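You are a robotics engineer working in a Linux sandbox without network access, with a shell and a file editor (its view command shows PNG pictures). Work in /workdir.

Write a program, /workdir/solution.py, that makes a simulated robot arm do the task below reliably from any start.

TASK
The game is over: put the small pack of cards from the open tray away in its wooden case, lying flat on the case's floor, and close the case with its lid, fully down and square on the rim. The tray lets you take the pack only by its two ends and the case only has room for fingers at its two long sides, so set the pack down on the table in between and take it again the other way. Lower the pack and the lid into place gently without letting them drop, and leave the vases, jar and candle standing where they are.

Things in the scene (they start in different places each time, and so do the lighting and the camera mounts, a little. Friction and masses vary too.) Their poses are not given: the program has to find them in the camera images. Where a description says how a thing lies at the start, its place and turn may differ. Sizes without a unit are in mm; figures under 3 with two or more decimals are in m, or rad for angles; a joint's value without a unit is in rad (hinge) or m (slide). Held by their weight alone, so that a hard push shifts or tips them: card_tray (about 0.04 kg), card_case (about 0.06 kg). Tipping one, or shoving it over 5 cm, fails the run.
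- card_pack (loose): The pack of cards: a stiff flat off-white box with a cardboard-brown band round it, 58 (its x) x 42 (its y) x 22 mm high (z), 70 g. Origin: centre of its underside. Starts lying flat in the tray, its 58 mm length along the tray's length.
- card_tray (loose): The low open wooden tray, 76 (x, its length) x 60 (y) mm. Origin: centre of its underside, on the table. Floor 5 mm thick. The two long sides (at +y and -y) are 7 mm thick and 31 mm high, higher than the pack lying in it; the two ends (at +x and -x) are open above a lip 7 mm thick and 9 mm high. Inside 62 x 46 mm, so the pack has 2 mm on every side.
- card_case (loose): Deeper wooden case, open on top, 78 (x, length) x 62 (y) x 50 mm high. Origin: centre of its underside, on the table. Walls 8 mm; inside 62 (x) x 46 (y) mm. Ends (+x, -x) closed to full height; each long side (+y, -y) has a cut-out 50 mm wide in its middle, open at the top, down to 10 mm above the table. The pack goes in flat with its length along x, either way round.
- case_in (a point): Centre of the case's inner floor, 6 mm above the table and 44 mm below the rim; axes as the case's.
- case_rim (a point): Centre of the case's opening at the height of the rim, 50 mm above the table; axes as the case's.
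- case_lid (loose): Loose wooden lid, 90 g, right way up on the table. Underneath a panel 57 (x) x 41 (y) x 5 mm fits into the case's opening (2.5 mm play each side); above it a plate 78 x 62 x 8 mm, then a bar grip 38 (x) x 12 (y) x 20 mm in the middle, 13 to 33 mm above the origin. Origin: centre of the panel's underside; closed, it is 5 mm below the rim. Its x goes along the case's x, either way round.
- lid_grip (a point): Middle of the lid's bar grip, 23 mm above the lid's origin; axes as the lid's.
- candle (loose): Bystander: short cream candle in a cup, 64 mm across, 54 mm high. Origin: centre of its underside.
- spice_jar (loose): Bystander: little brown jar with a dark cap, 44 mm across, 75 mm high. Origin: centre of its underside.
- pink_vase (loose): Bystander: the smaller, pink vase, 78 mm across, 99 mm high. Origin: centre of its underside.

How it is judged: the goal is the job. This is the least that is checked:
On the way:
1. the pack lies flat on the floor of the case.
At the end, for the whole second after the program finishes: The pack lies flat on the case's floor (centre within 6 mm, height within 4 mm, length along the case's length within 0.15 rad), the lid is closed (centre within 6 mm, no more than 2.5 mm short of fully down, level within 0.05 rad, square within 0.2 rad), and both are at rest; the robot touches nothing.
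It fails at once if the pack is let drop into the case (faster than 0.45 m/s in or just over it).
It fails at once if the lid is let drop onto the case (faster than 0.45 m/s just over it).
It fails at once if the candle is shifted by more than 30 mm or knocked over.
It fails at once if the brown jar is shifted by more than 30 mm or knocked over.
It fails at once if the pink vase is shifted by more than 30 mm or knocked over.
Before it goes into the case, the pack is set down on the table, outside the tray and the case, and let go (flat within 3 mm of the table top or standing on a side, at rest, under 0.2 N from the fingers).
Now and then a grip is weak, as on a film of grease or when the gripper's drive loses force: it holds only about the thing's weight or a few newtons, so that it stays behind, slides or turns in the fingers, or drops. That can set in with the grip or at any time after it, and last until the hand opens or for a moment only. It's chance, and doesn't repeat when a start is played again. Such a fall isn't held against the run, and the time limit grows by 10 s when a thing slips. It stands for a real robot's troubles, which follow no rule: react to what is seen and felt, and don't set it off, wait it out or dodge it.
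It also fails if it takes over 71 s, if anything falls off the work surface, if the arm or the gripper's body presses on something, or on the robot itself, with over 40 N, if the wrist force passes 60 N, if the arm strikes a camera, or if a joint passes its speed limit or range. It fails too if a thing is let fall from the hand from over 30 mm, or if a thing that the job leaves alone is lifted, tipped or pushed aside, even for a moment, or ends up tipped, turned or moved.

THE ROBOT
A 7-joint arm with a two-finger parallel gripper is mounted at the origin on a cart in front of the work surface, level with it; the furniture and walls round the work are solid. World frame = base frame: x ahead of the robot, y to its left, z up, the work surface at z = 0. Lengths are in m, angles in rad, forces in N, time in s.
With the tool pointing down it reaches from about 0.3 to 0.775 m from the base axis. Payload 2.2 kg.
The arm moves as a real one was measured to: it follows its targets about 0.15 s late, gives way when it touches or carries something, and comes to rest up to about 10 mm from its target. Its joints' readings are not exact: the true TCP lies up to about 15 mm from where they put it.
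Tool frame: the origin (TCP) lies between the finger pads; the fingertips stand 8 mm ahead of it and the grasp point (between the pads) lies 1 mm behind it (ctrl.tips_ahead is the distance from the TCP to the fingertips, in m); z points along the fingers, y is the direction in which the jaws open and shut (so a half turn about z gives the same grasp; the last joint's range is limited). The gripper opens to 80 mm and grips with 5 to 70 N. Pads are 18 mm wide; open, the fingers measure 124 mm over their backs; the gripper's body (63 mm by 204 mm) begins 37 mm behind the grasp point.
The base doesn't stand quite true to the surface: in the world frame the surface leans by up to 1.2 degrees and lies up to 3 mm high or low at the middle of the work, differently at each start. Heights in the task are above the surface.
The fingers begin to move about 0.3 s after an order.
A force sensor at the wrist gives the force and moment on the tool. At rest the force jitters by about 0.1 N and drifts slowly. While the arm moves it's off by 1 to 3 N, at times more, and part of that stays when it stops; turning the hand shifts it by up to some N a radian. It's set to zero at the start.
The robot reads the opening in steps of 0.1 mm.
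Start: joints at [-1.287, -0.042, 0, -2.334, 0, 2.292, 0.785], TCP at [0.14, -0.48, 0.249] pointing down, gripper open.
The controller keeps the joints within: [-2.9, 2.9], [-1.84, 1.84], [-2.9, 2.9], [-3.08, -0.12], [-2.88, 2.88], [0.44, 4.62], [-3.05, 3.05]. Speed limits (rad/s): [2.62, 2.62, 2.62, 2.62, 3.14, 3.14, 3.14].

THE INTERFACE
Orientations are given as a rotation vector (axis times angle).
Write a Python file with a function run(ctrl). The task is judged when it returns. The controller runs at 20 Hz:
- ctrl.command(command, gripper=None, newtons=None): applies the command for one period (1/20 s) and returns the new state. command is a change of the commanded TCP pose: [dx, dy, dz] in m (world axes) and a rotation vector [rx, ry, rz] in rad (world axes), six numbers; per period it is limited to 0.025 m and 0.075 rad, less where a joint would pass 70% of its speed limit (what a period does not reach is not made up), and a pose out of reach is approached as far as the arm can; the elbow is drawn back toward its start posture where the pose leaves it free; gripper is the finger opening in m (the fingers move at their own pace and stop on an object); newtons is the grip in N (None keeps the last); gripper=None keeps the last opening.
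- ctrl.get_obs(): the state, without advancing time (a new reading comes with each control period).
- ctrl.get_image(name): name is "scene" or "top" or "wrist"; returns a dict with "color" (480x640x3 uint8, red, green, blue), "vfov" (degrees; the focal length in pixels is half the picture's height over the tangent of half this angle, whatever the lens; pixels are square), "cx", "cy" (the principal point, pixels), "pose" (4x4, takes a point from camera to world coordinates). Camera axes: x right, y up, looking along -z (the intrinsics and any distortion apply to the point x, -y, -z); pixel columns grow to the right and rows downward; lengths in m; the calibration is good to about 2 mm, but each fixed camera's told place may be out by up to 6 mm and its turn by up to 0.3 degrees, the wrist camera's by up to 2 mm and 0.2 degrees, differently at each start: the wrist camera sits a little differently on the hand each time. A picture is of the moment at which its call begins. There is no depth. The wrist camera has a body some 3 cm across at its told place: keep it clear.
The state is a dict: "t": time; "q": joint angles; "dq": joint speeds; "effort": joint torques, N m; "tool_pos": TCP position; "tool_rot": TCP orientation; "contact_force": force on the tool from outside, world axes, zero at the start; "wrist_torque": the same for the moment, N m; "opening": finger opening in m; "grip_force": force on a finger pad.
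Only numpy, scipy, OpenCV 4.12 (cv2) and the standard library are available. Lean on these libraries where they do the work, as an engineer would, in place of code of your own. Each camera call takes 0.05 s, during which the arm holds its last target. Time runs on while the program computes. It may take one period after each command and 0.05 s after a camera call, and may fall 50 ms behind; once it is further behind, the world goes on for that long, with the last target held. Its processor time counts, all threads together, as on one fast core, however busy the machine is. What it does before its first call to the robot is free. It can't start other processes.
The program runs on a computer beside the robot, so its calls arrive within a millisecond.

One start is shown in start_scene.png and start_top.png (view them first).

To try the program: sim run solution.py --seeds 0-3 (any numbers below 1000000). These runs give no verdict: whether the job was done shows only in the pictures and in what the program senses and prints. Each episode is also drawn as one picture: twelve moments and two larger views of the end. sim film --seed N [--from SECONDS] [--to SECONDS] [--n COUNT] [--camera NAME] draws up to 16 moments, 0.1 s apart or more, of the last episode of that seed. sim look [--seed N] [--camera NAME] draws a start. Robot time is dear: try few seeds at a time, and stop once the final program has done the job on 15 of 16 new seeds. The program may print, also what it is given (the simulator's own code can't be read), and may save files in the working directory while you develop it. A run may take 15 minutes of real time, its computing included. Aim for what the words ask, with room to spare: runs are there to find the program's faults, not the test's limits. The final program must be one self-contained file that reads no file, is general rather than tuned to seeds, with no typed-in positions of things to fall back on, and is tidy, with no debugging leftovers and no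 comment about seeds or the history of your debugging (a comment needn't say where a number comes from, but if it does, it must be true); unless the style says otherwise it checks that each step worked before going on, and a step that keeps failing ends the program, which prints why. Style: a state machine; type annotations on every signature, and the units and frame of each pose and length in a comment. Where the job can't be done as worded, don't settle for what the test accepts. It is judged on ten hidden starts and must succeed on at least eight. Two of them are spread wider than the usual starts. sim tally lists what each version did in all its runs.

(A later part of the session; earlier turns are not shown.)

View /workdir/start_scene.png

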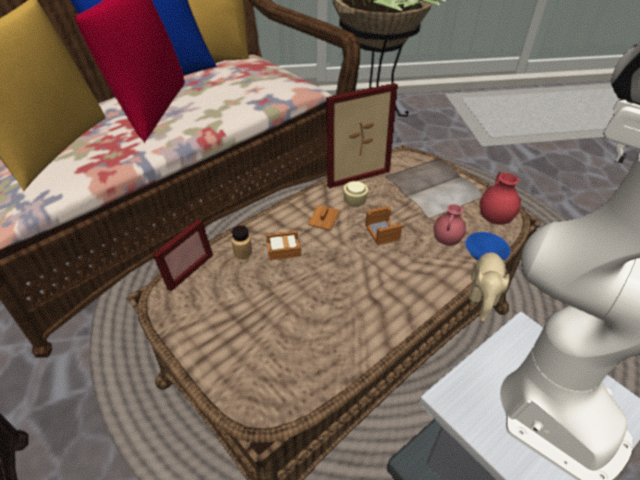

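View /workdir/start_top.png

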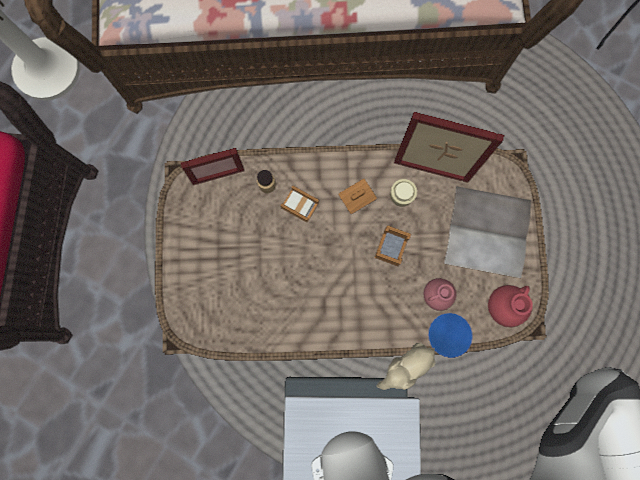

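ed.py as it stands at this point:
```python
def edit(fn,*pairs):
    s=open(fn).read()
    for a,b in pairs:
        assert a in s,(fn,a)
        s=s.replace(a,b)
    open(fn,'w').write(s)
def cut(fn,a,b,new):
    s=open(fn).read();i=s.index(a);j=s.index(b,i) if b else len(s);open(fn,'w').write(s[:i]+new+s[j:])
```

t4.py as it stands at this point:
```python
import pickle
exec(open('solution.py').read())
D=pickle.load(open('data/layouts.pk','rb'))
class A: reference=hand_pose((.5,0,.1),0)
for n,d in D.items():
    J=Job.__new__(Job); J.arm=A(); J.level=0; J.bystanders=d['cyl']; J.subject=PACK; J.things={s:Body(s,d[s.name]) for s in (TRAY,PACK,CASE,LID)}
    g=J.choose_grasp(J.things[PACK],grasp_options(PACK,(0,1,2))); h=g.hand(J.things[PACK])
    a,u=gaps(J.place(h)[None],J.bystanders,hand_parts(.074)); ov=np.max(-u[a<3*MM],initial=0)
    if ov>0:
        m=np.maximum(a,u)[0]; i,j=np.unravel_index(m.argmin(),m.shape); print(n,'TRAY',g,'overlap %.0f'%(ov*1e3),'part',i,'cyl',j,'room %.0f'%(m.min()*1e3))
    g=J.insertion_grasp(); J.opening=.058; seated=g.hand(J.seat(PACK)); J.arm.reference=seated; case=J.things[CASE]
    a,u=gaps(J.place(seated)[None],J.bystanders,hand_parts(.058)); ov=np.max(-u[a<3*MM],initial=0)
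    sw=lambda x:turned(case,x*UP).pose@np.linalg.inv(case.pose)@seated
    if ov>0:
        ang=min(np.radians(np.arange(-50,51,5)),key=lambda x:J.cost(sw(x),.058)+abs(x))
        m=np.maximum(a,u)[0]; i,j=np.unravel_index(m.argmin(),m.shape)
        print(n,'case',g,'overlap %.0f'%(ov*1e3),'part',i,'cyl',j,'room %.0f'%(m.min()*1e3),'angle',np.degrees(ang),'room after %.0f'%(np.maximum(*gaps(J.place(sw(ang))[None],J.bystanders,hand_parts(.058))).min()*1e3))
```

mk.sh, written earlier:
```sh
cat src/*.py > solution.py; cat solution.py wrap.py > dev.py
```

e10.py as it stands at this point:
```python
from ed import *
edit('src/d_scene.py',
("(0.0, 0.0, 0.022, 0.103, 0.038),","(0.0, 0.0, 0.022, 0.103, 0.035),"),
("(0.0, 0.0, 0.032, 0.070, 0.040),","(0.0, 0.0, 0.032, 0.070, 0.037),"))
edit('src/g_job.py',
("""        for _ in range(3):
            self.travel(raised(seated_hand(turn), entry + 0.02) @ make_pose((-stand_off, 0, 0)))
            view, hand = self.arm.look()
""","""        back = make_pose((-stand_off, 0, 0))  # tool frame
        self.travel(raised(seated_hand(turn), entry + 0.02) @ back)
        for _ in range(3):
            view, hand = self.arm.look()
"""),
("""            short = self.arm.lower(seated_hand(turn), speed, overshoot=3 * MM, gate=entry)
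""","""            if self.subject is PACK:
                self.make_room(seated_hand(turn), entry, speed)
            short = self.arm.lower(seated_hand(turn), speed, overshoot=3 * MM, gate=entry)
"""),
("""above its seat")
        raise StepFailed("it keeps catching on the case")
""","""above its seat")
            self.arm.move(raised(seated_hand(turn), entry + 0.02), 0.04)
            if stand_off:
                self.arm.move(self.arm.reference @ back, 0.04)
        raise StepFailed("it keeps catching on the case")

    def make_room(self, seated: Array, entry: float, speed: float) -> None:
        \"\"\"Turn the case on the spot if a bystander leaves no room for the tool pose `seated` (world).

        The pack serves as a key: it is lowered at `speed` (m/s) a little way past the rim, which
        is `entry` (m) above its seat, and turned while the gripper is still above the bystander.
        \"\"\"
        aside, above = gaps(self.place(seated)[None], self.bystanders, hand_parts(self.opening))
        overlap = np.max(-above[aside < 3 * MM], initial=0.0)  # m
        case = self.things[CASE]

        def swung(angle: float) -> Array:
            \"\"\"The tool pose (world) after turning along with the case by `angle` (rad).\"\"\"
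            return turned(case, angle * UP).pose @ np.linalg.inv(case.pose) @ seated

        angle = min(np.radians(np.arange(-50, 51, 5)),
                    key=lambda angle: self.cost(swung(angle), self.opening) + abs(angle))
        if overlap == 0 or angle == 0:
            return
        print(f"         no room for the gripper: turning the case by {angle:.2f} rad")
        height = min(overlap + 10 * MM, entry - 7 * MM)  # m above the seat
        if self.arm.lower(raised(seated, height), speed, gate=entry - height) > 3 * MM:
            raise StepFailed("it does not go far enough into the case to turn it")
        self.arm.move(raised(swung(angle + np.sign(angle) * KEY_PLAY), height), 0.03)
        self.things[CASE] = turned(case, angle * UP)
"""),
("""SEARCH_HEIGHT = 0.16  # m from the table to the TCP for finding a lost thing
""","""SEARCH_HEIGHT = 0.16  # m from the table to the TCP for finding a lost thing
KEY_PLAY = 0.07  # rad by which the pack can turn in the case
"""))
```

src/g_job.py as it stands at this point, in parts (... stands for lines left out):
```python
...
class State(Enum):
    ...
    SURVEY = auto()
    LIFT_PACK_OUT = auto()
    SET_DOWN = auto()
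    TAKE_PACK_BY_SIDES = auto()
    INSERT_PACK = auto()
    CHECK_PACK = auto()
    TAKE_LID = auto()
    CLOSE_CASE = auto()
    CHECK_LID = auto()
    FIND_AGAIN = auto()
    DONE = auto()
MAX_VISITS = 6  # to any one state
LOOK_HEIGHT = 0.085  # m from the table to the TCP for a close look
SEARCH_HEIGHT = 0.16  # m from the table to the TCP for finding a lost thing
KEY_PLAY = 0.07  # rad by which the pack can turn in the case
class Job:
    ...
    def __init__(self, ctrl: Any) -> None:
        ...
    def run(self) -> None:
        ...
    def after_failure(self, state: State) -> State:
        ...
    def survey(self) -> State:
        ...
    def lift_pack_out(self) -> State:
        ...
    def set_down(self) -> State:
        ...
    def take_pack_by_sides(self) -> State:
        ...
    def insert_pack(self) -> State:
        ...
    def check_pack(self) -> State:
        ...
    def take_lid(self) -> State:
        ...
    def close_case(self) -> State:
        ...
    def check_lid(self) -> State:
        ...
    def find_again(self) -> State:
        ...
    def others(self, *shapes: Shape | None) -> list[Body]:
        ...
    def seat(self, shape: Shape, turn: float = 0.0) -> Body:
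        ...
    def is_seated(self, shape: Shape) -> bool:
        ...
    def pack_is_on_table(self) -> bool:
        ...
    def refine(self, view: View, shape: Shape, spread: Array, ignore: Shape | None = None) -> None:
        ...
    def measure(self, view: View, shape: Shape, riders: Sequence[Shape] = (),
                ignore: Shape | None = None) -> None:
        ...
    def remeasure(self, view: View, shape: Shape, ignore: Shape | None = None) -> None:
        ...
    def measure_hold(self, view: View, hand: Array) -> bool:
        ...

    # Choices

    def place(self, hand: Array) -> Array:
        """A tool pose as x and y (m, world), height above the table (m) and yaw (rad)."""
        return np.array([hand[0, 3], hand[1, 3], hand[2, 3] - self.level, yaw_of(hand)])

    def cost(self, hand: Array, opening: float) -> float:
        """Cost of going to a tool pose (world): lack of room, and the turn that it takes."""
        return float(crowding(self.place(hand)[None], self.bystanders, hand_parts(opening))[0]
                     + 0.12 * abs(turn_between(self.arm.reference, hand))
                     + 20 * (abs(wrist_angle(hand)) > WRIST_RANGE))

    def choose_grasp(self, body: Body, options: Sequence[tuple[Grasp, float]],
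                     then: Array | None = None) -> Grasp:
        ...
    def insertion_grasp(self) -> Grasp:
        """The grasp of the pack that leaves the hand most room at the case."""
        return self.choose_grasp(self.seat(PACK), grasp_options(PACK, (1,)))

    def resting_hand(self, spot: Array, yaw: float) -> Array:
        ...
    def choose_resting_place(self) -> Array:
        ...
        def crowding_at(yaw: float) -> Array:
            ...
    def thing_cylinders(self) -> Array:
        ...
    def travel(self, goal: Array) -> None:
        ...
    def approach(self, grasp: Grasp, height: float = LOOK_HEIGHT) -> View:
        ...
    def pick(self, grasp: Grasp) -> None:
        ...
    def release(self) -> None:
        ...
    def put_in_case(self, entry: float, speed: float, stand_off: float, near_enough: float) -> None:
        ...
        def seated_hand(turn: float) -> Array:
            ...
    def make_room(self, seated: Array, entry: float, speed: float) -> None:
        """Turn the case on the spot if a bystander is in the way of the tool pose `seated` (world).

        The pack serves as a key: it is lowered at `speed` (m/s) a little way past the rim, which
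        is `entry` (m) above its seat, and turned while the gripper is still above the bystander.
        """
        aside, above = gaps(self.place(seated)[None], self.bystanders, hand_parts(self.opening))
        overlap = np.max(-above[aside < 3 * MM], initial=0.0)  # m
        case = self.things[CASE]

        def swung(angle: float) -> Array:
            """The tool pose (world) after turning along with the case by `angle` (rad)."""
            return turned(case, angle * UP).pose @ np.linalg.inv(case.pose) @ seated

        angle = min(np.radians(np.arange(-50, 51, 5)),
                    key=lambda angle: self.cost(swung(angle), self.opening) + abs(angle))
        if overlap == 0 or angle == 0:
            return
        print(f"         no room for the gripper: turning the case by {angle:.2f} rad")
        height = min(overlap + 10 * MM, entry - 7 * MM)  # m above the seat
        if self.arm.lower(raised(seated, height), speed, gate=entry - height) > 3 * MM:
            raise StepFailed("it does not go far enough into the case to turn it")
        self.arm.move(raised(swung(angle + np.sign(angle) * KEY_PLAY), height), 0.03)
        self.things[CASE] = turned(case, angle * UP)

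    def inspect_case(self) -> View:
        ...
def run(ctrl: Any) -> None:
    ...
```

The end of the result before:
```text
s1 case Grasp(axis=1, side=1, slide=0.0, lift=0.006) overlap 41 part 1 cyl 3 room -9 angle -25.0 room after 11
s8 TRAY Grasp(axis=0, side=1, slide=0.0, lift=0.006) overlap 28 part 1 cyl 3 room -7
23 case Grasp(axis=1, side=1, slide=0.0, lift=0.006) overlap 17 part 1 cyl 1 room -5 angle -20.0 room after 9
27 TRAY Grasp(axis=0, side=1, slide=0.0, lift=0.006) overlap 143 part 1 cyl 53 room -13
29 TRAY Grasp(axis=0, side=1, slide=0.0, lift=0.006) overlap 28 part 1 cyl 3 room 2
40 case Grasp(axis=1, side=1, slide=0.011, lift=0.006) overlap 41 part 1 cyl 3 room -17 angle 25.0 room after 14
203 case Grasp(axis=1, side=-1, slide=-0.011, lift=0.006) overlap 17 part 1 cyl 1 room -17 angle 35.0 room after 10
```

```bash
cd /workdir && cat > e11.py <<'X'
from ed import *
edit('src/g_job.py',
("""        aside, above = gaps(self.place(seated)[None], self.bystanders, hand_parts(self.opening))
        overlap = np.max(-above[aside < 3 * MM], initial=0.0)  # m
        case = self.things[CASE]
""","""        case, overlap = self.things[CASE], self.overlap(seated, self.opening)
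"""),
("""        angle = min(np.radians(np.arange(-50, 51, 5)),
                    key=lambda angle: self.cost(swung(angle), self.opening) + abs(angle))
        if overlap == 0 or angle == 0:
            return
""","""        angles = np.radians(np.arange(-50, 51, 5)) if overlap else [0.0]
        angle = min(angles, key=lambda angle: self.cost(swung(angle), self.opening) + abs(angle))
        if not angle:
            return
"""),
("""    def cost(self, hand: Array, opening: float) -> float:
""","""    def overlap(self, hand: Array, opening: float) -> float:
        \"\"\"How high (m) above a tool pose (world) the hand would meet a bystander; 0 if it won't.\"\"\"
        aside, above = gaps(self.place(hand)[None], self.bystanders, hand_parts(opening))
        return float(np.max(-above[aside < 3 * MM], initial=0.0))

    def cost(self, hand: Array, opening: float) -> float:
"""),
("""                     + 0.12 * abs(turn_between(self.arm.reference, hand))
""","""                     + 60 * self.overlap(hand, opening)
                     + 0.12 * abs(turn_between(self.arm.reference, hand))
"""))
X
python3 e11.py; sh mk.sh; awk 'length>100{print FILENAME":"FNR": "length}' src/*.py; python3 t4.py
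```

```text
s1 case Grasp(axis=1, side=1, slide=-0.011, lift=0.009000000000000001) overlap 24 part 1 cyl 3 room -7 angle -20.0 room after 13
s8 TRAY Grasp(axis=0, side=1, slide=0.0, lift=0.009000000000000001) overlap 25 part 1 cyl 3 room -7
23 case Grasp(axis=1, side=1, slide=0.0, lift=0.009000000000000001) overlap 14 part 1 cyl 1 room -5 angle -20.0 room after 9
27 TRAY Grasp(axis=0, side=1, slide=0.0, lift=0.009000000000000001) overlap 140 part 1 cyl 53 room -13
40 case Grasp(axis=1, side=1, slide=0.011, lift=0.009000000000000001) overlap 38 part 1 cyl 3 room -17 angle 25.0 room after 14
203 case Grasp(axis=1, side=-1, slide=-0.011, lift=0.009000000000000001) overlap 14 part 1 cyl 1 room -14 angle 35.0 room after 10
```

```bash
cd /workdir && cat > e12.py <<'X'
from ed import *
edit('src/g_job.py',
("""                     + 60 * self.overlap(hand, opening)
""",""),
("""        return self.choose_grasp(self.seat(PACK), grasp_options(PACK, (1,)))
""","""        seat = self.seat(PACK)
        options = [(grasp, cost + 60 * self.overlap(grasp.hand(seat), grasp.opening(PACK)))
                   for grasp, cost in grasp_options(PACK, (1,))]
        return self.choose_grasp(seat, options)
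"""))
X
python3 e12.py; sh mk.sh; python3 t4.py; sim run dev.py --seeds 203,40
```

```text
s1 case Grasp(axis=1, side=1, slide=-0.011, lift=0.009000000000000001) overlap 24 part 1 cyl 3 room -7 angle -20.0 room after 13
s8 TRAY Grasp(axis=0, side=1, slide=0.0, lift=0.006) overlap 28 part 1 cyl 3 room -7
23 case Grasp(axis=1, side=1, slide=0.0, lift=0.009000000000000001) overlap 14 part 1 cyl 1 room -5 angle -20.0 room after 9
27 TRAY Grasp(axis=0, side=1, slide=0.0, lift=0.006) overlap 143 part 1 cyl 53 room -13
29 TRAY Grasp(axis=0, side=1, slide=0.0, lift=0.006) overlap 28 part 1 cyl 3 room 2
40 case Grasp(axis=1, side=1, slide=0.011, lift=0.009000000000000001) overlap 38 part 1 cyl 3 room -17 angle 25.0 room after 14
203 case Grasp(axis=1, side=-1, slide=-0.011, lift=0.009000000000000001) overlap 14 part 1 cyl 1 room -14 angle 35.0 room after 10
seed 203: ran (53.8 s, 1.2 s of it while the program computed)
  peaks (forces smoothed over 0.04 s; joint_speed as a share of its limit): {'wrist_N': 6.15, 'joint_speed': 0.48}
  printed:
      0.1 s  SURVEY
      0.6 s  LIFT_PACK_OUT
                grasp Grasp(axis=0, side=1, slide=0.0, lift=0.006) yaw -12 crowd 0.00
                lower: end 0.2  2.4s  maxlat 1.7  rot [ 0.  -0.1 -0.1] F [-0.  -0.   0.  -0.2]
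      8.5 s  SET_DOWN
                lower: end -0.1  1.6s  maxlat 2.4  rot [ 0.1 -0.7  0. ] F [-0.4 -0.4  2.8  2.6]
     14.3 s  TAKE_PACK_BY_SIDES
                grasp Grasp(axis=1, side=1, slide=-0.011, lift=0.009000000000000001) yaw -3 crowd 0.00
                lower: end 0.3  1.9s  maxlat 0.7  rot [0.4 0.1 0.1] F [-0.  -0.  -0.2 -0.2]
     20.0 s  INSERT_PACK
             no room for the gripper: turning the case by 0.61 rad
                lower: end -0.4  2.6s  maxlat 0.5  rot [ 0.1 -0.  -0.2] F [-0.6 -1.2 -0.8 -0.7]
                lower: end 0.7  1.7s  maxlat 1.5  rot [0.3 0.3 0.5] F [2.1 2.5 2.9 3.6]
     29.2 s  CHECK_PACK
                seat pack [ 0.8 -0.2  0.6] tilt 0.6 yaw 1.1
     31.1 s  TAKE_LID
                grasp Grasp(axis=0, side=-1, slide=0.0, lift=0.003) yaw 64 crowd 0.01
                lower: end 0.1  2.2s  maxlat 0.8  rot [ 0.1 -0.  -0.1] F [ 0.2  0.  -0.   0.1]
     37.7 s  CLOSE_CASE
                lower: end 0.4  2.6s  maxlat 1.7  rot [ 0.5 -0.4  0. ] F [-0.2 -0.4  4.   0.7]
     45.7 s  CHECK_LID
                seat lid [-0.2 -0.9  0.7] tilt 0.0 yaw -0.0
     47.6 s  Done: the pack is in the case, the lid closed.
       moved: candle jar vase [0.  0.  0.1] tray 0.6
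    data/r_7519382132.pkl weak at []
seed 40: ran (50.39 s, 1.14 s of it while the program computed)
  peaks (forces smoothed over 0.04 s; joint_speed as a share of its limit): {'wrist_N': 5.12, 'joint_speed': 0.44}
  printed:
      0.1 s  SURVEY
      0.6 s  LIFT_PACK_OUT
                grasp Grasp(axis=0, side=1, slide=0.0, lift=0.006) yaw -21 crowd 0.00
                lower: end 0.2  2.5s  maxlat 1.9  rot [-0.  -0.1  0. ] F [0.2 0.4 0.  0.1]
      9.7 s  SET_DOWN
                lower: end 1.8  1.5s  maxlat 5.1  rot [-0.  -0.1  0.1] F [-0.4 -0.1  2.9  3.4]
     15.3 s  TAKE_PACK_BY_SIDES
                grasp Grasp(axis=1, side=1, slide=0.011, lift=0.009000000000000001) yaw -8 crowd 0.00
                lower: end 0.4  1.8s  maxlat 0.6  rot [0.1 0.  0.4] F [-0.3 -0.1 -0.3 -0.2]
     20.7 s  INSERT_PACK
             no room for the gripper: turning the case by 0.44 rad
                lower: end -0.7  2.6s  maxlat 0.6  rot [ 0.3 -0.1 -0.1] F [-1.4 -0.7 -0.7 -0.7]
                lower: end 2.7  1.9s  maxlat 2.8  rot [ 0.1 -0.  -0. ] F [-0.4  0.4  3.9  2.2]
     29.7 s  CHECK_PACK
                seat pack [-1.   0.8  0.7] tilt 0.4 yaw 0.2
     31.5 s  TAKE_LID
                grasp Grasp(axis=1, side=-1, slide=0.0, lift=0.006) yaw -5 crowd 0.04
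                lower: end 0.2  2.5s  maxlat 2.6  rot [ 0.3 -0.1 -0.1] F [ 0.3  0.2  0.1 -0. ]
     37.5 s  CLOSE_CASE
                lower: end 1.0  2.5s  maxlat 0.3  rot [0.2 0.1 0. ] F [-0.8 -1.2  3.5  1. ]
     43.7 s  CHECK_LID
                seat lid [-0.2  0.7  1.2] tilt 0.2 yaw 0.0
     45.4 s  Done: the pack is in the case, the lid closed.
       moved: candle jar vase [0.  0.  0.1] tray 1.4
    data/r_7519161482.pkl weak at []
seed 40 drawn, picture: /workdir/pics/film_42_40.png
seed 203 drawn, picture: /workdir/pics/film_42_203.png
2 run
```

```bash
cd /workdir && sim tally | tail -2; sim film --seed 203 --from 24 --to 29 --n 12 --camera wrist; python3 show.py data/r_7519161482.pkl - 20 31
```

View /workdir/pics/part_6_203.png

View /workdir/m2.png

```text
version 18, dev.py: 2 runs, on seeds 40,203; peak wrist force 6 N, highest fall 0 mm, largest shift of a thing to be left alone 0 mm
The program as it stands hasn't run.
picture: /workdir/pics/part_6_203.png
```

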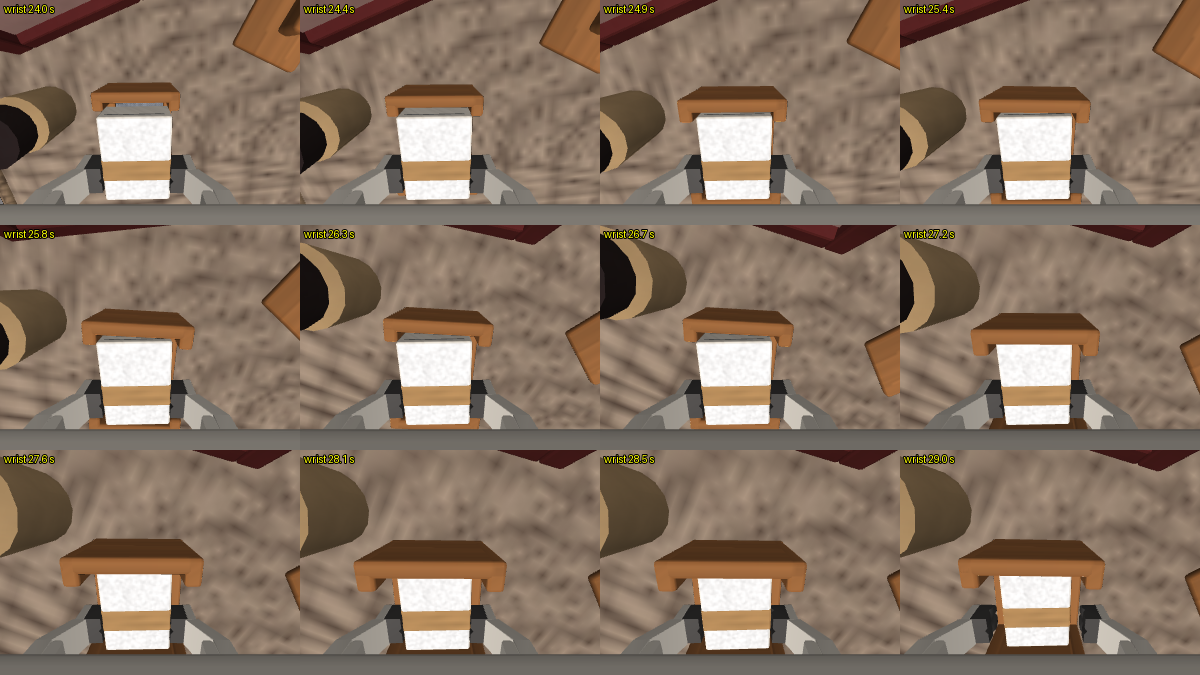

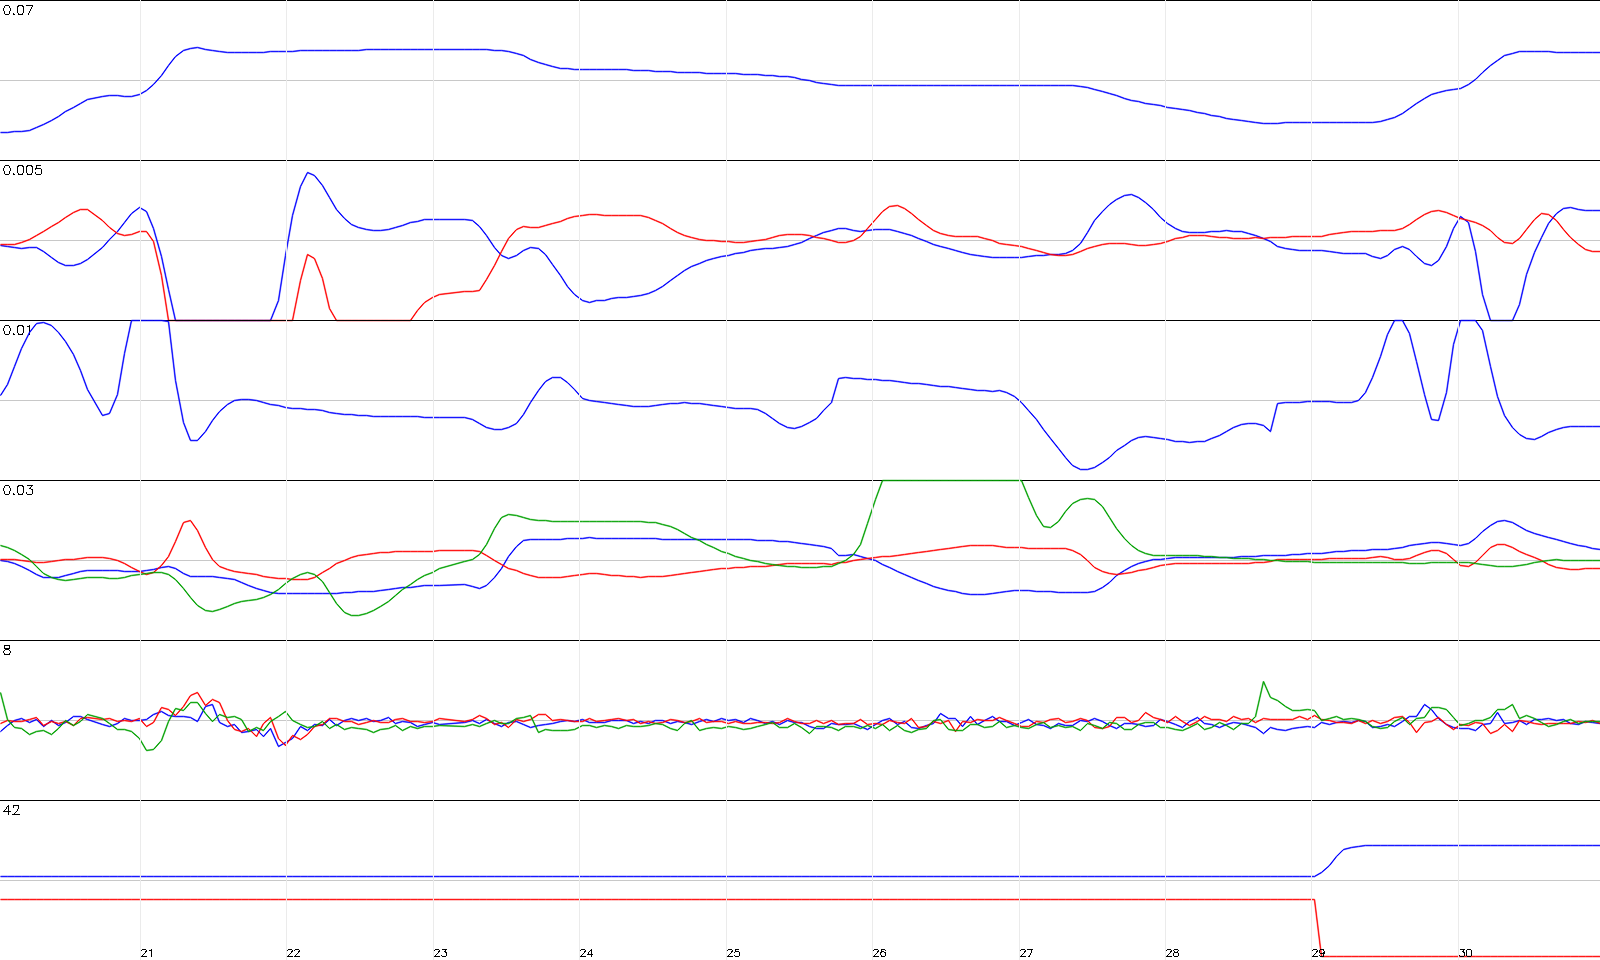

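```bash
cd /workdir && md5sum solution.py && sed -n '/def put_in_case/,/def inspect_case/p' solution.py && sim run solution.py --seeds 300-303 2>&1 | tee f2.log
```

```text
c4c79ff21e72e79f47a469338a0ac58c  solution.py
    def put_in_case(self, entry: float, speed: float, stand_off: float, near_enough: float) -> None:
        """Bring the carried thing to its seat in the case and let go.

        It meets the rim `entry` (m) above its seat and goes in at `speed` (m/s). The case is first
        measured with the thing a little above the rim and `stand_off` (m) back along the tool's x.
        If it is stopped more than `near_enough` (m) above its seat, it is raised and tried again.
        """
        def seated_hand(turn: float) -> Array:
            """Tool pose (world) that seats the thing, turned by `turn` (rad) from the case."""
            return self.seat(self.subject, turn).pose @ np.linalg.inv(self.hold)

        turn = min((0.0, np.pi), key=lambda angle: self.cost(seated_hand(angle), self.opening))
        back = make_pose((-stand_off, 0, 0))  # tool frame
        self.travel(raised(seated_hand(turn), entry + 0.02) @ back)
        for _ in range(3):
            view, hand = self.arm.look()
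            self.things[self.subject] = Body(self.subject, hand @ self.hold)
            if self.subject is PACK:
                self.measure(view, CASE)
            if not self.measure_hold(view, hand):
                raise StepFailed("it has shifted in the fingers")
            self.remeasure(view, CASE)
            if self.subject is PACK:
                self.make_room(seated_hand(turn), entry, speed)
            short = self.arm.lower(seated_hand(turn), speed, overshoot=3 * MM, gate=entry)
            if short < near_enough:
                self.release()
                return
            print(f"         {self.subject.name}: caught {short / MM:.1f} mm above its seat")
            self.arm.move(raised(seated_hand(turn), entry + 0.02), 0.04)
            if stand_off:
                self.arm.move(self.arm.reference @ back, 0.04)
        raise StepFailed("it keeps catching on the case")

    def make_room(self, seated: Array, entry: float, speed: float) -> None:
        """Turn the case on the spot if a bystander is in the way of the tool pose `seated` (world).

        The pack serves as a key: it is lowered at `speed` (m/s) a little way past the rim, which
        is `entry` (m) above its seat, and turned while the gripper is still above the bystander.
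        """
        case, overlap = self.things[CASE], self.overlap(seated, self.opening)

        def swung(angle: float) -> Array:
            """The tool pose (world) after turning along with the case by `angle` (rad)."""
            return turned(case, angle * UP).pose @ np.linalg.inv(case.pose) @ seated

        angles = np.radians(np.arange(-50, 51, 5)) if overlap else [0.0]
        angle = min(angles, key=lambda angle: self.cost(swung(angle), self.opening) + abs(angle))
        if not angle:
            return
        print(f"         no room for the gripper: turning the case by {angle:.2f} rad")
        height = min(overlap + 10 * MM, entry - 7 * MM)  # m above the seat
        if self.arm.lower(raised(seated, height), speed, gate=entry - height) > 3 * MM:
            raise StepFailed("it does not go far enough into the case to turn it")
        self.arm.move(raised(swung(angle + np.sign(angle) * KEY_PLAY), height), 0.03)
        self.things[CASE] = turned(case, angle * UP)

    def inspect_case(self) -> View:
seed 300: ran (64.74 s, 0.94 s of it while the program computed)
  peaks (forces smoothed over 0.04 s; joint_speed as a share of its limit): {'wrist_N': 6.37, 'joint_speed': 0.41}
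  printed:
      0.1 s  SURVEY
      0.6 s  LIFT_PACK_OUT
             pack: it slipped out of the fingers
      9.4 s  FIND_AGAIN
     12.6 s  LIFT_PACK_OUT
     19.0 s  SET_DOWN
     26.2 s  TAKE_PACK_BY_SIDES
             pack: it slipped out of the fingers
     31.7 s  FIND_AGAIN
     34.4 s  TAKE_PACK_BY_SIDES
     39.3 s  INSERT_PACK
     47.2 s  CHECK_PACK
     48.7 s  TAKE_LID
     55.6 s  CLOSE_CASE
     62.4 s  CHECK_LID
     63.4 s  Done: the pack is in the case, the lid closed.
seed 301: ran (31.9 s, 7.65 s of it while the program computed)
  peaks (forces smoothed over 0.04 s; joint_speed as a share of its limit): {'wrist_N': 2.41, 'joint_speed': 0.37}
  printed:
      0.1 s  SURVEY
      0.6 s  LIFT_PACK_OUT
             pack: the tray is not where it was expected
      7.4 s  FIND_AGAIN
             pack: it cannot be seen where it was lost
     10.6 s  FIND_AGAIN
             pack: it cannot be seen where it was lost
     13.8 s  FIND_AGAIN
             pack: it cannot be seen where it was lost
     17.1 s  FIND_AGAIN
     20.4 s  LIFT_PACK_OUT
             pack: the pack does not look as expected
     23.5 s  FIND_AGAIN
             pack: it cannot be seen where it was lost
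     27.2 s  FIND_AGAIN
             pack: it cannot be seen where it was lost
    Giving up after 6 tries of FIND_AGAIN. Last fault: pack: it cannot be seen where it was lost
seed 302: ran (46.29 s, 0.69 s of it while the program computed)
  peaks (forces smoothed over 0.04 s; joint_speed as a share of its limit): {'wrist_N': 3.38, 'joint_speed': 0.48}
  printed:
      0.1 s  SURVEY
      0.6 s  LIFT_PACK_OUT
      8.9 s  SET_DOWN
     14.6 s  TAKE_PACK_BY_SIDES
     20.1 s  INSERT_PACK
     27.4 s  CHECK_PACK
     28.7 s  TAKE_LID
     36.0 s  CLOSE_CASE
     43.8 s  CHECK_LID
     45.0 s  Done: the pack is in the case, the lid closed.
seed 303: ran (57.21 s, 0.81 s of it while the program computed)
  peaks (forces smoothed over 0.04 s; joint_speed as a share of its limit): {'wrist_N': 5.94, 'joint_speed': 0.35}
  printed:
      0.1 s  SURVEY
      0.6 s  LIFT_PACK_OUT
             pack: it slipped out of the fingers
      9.5 s  FIND_AGAIN
     12.4 s  LIFT_PACK_OUT
     18.1 s  SET_DOWN
     23.5 s  TAKE_PACK_BY_SIDES
     29.3 s  INSERT_PACK
     37.1 s  CHECK_PACK
     38.9 s  TAKE_LID
     45.2 s  CLOSE_CASE
             lid: caught 5.9 mm above its seat
     54.9 s  CHECK_LID
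     55.9 s  Done: the pack is in the case, the lid closed.
seed 300 drawn, picture: /workdir/pics/film_46_300.png
seed 301 drawn, picture: /workdir/pics/film_46_301.png
seed 302 drawn, picture: /workdir/pics/film_46_302.png
seed 303 drawn, picture: /workdir/pics/film_46_303.png
4 run
```

View /workdir/pics/film_46_301.png

```bash
cd /workdir && sim look --seed 301 --camera top; sim film --seed 301 --from 7.0 --to 7.2 --n 1 --camera wrist
```

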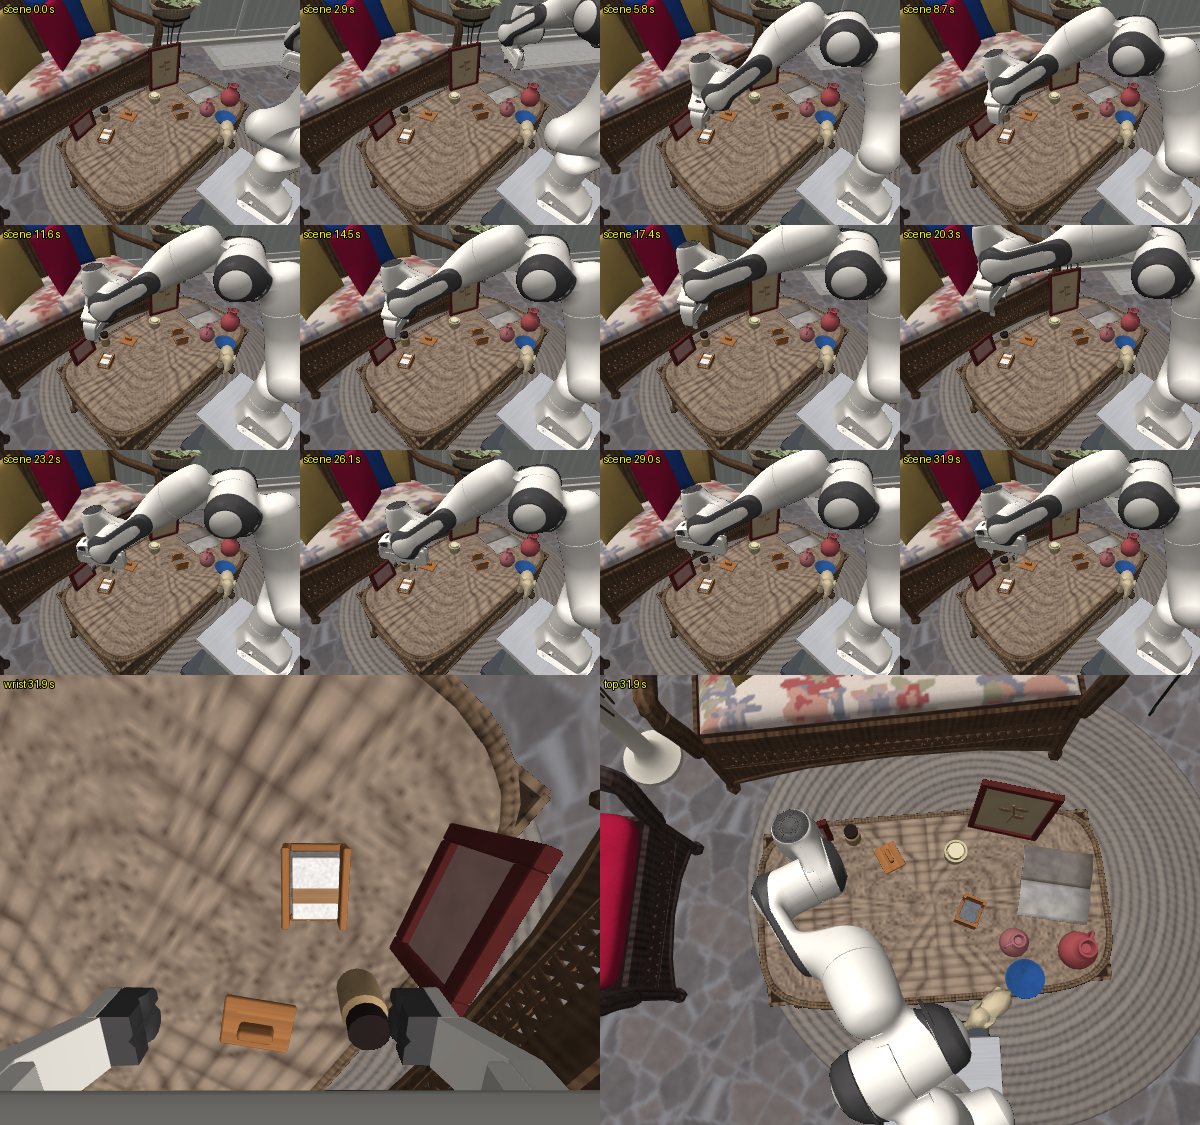

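```text
picture: /workdir/pics/look_64.png
picture: /workdir/pics/part_7_301.png
```

View /workdir/pics/part_7_301.png

```bash
cd /workdir && cat dev.py > diag.py && cat >> diag.py <<'X'
QUIET=False
class Stop(Exception): pass
_af0=Job.after_failure; _c=[0]
def _af(self,state):
    _c[0]+=1
    if _c[0]>1: raise Stop
    return _af0(self,state)
Job.after_failure=_af
_r=run
def run(ctrl):
    try: _r(ctrl)
    except Stop: pass
X
sim run diag.py --seeds 301; python3 show.py -1 "[1,2,3]"
```

View /workdir/m.png

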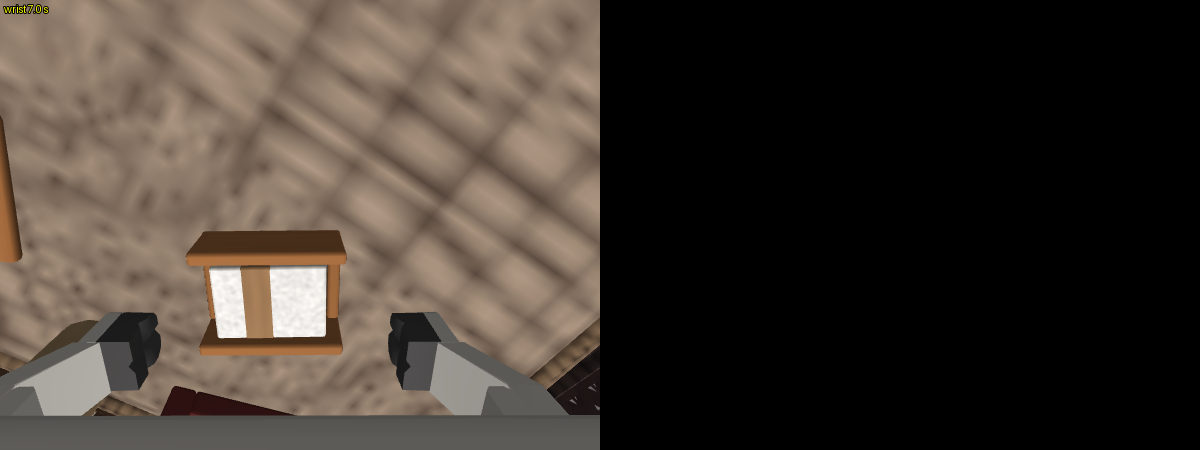

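```text
seed 301: ran (51.54 s, 1.14 s of it while the program computed)
  peaks (forces smoothed over 0.04 s; joint_speed as a share of its limit): {'wrist_N': 5.72, 'joint_speed': 0.46}
  printed:
      0.1 s  SURVEY
      0.6 s  LIFT_PACK_OUT
                fit 2 tray [-1.6 -1.6  1.4] [-0.3 -0.4  0.5] 0.60 96
                fit 2 pack [0.4 0.5 0.1] [0.  0.  0.5] 1.00 81
                grasp Grasp(axis=0, side=-1, slide=0.007, lift=0.006) yaw -144 crowd 0.27
                lower: end 0.1  2.5s  maxlat 1.7  rot [ 0.1 -0.   0.5] F [-0.1 -0.2  0.1 -0.2]
                fit 3 pack [-0.3 -0.3  0.5] [-0.5  0.6 -0.1] 0.94 64
     11.3 s  SET_DOWN
                fit 4 pack [ 0.  -0.1  0.1] [-0.3 -0.6  0. ] 0.98 81
                lower: end 0.4  1.6s  maxlat 3.8  rot [-0.  -0.1  0.1] F [-0.4 -0.6 13.8  2.8]
     16.7 s  TAKE_PACK_BY_SIDES
                fit 5 pack [-0.5 -0.5 -0.5] [-0.4  0.3 -0. ] 0.75 109
                grasp Grasp(axis=1, side=1, slide=-0.006, lift=0.006) yaw 67 crowd 0.00
                lower: end 0.2  2.0s  maxlat 1.1  rot [-0.   0.  -0.2] F [ 0.2  0.1 -0.  -0. ]
                fit 6 pack [-0.1  0.4  0.2] [ 0.  -0.1  0.3] 0.92 73
     22.3 s  INSERT_PACK
                fit 7 case [ 0.9 -1.6 -0.8] [-0.8  0.2  0.8] 0.87 131
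                fit 7 pack [-0.1  0.  -0.1] [-0.1  0.2 -0.2] 0.97 70
                fit 7 case [-0. -0.  0.] [-0.  0. -0.] 0.87 131
                lower: end 0.9  4.4s  maxlat 1.0  rot [ 0.1  0.1 -0.1] F [1.8 2.  2.3 3.3]
     30.6 s  CHECK_PACK
                fit 8 case [0.4 0.5 0.9] [ 0.   0.  -0.1] 0.73 169
                fit 8 pack [-0.8 -0.2  2. ] [ 0.1  1.4 -0.2] 0.77 60
                seat pack [0.3 1.3 2. ] tilt 1.3 yaw -0.0
     31.9 s  TAKE_LID
                fit 9 lid [ 0.3  0.6 -0.2] [-0.8  0.1 -0.1] 0.97 101
                grasp Grasp(axis=1, side=1, slide=0.0, lift=0.003) yaw -153 crowd 0.00
                lower: end 0.2  2.3s  maxlat 0.6  rot [ 0.  -0.   0.3] F [ 0.2  0.3  0.1 -0. ]
                fit 10 lid [ 0.1 -0.   0.2] [ 0.2 -0.2 -0.3] 1.00 53
     37.9 s  CLOSE_CASE
                fit 11 lid [ 0.1 -0.   0.1] [-0.2 -0.1  0. ] 0.80 40
                fit 11 case [ 0.1 -0.  -0.7] [ 0.2 -0.1  0.1] 0.73 106
                lower: end 0.6  3.0s  maxlat 0.7  rot [ 0.1  0.1 -0. ] F [-0.9 -0.8  2.4  1.9]
     44.8 s  CHECK_LID
                fit 12 case [ 0.1 -0.3 -0.3] [-0.   0.2 -0.4] 0.97 100
                fit 12 lid [-0.1 -0.7  0.2] [-0.4  0.2 -0.1] 1.00 49
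                seat lid [-0.3  0.5  1.1] tilt 0.4 yaw 0.3
     46.5 s  Done: the pack is in the case, the lid closed.
       moved: candle jar vase [0.  0.  0.1] tray 0.2
    data/r_7653015409.pkl weak at []
seed 301 drawn, picture: /workdir/pics/film_47_301.png
1 run
```

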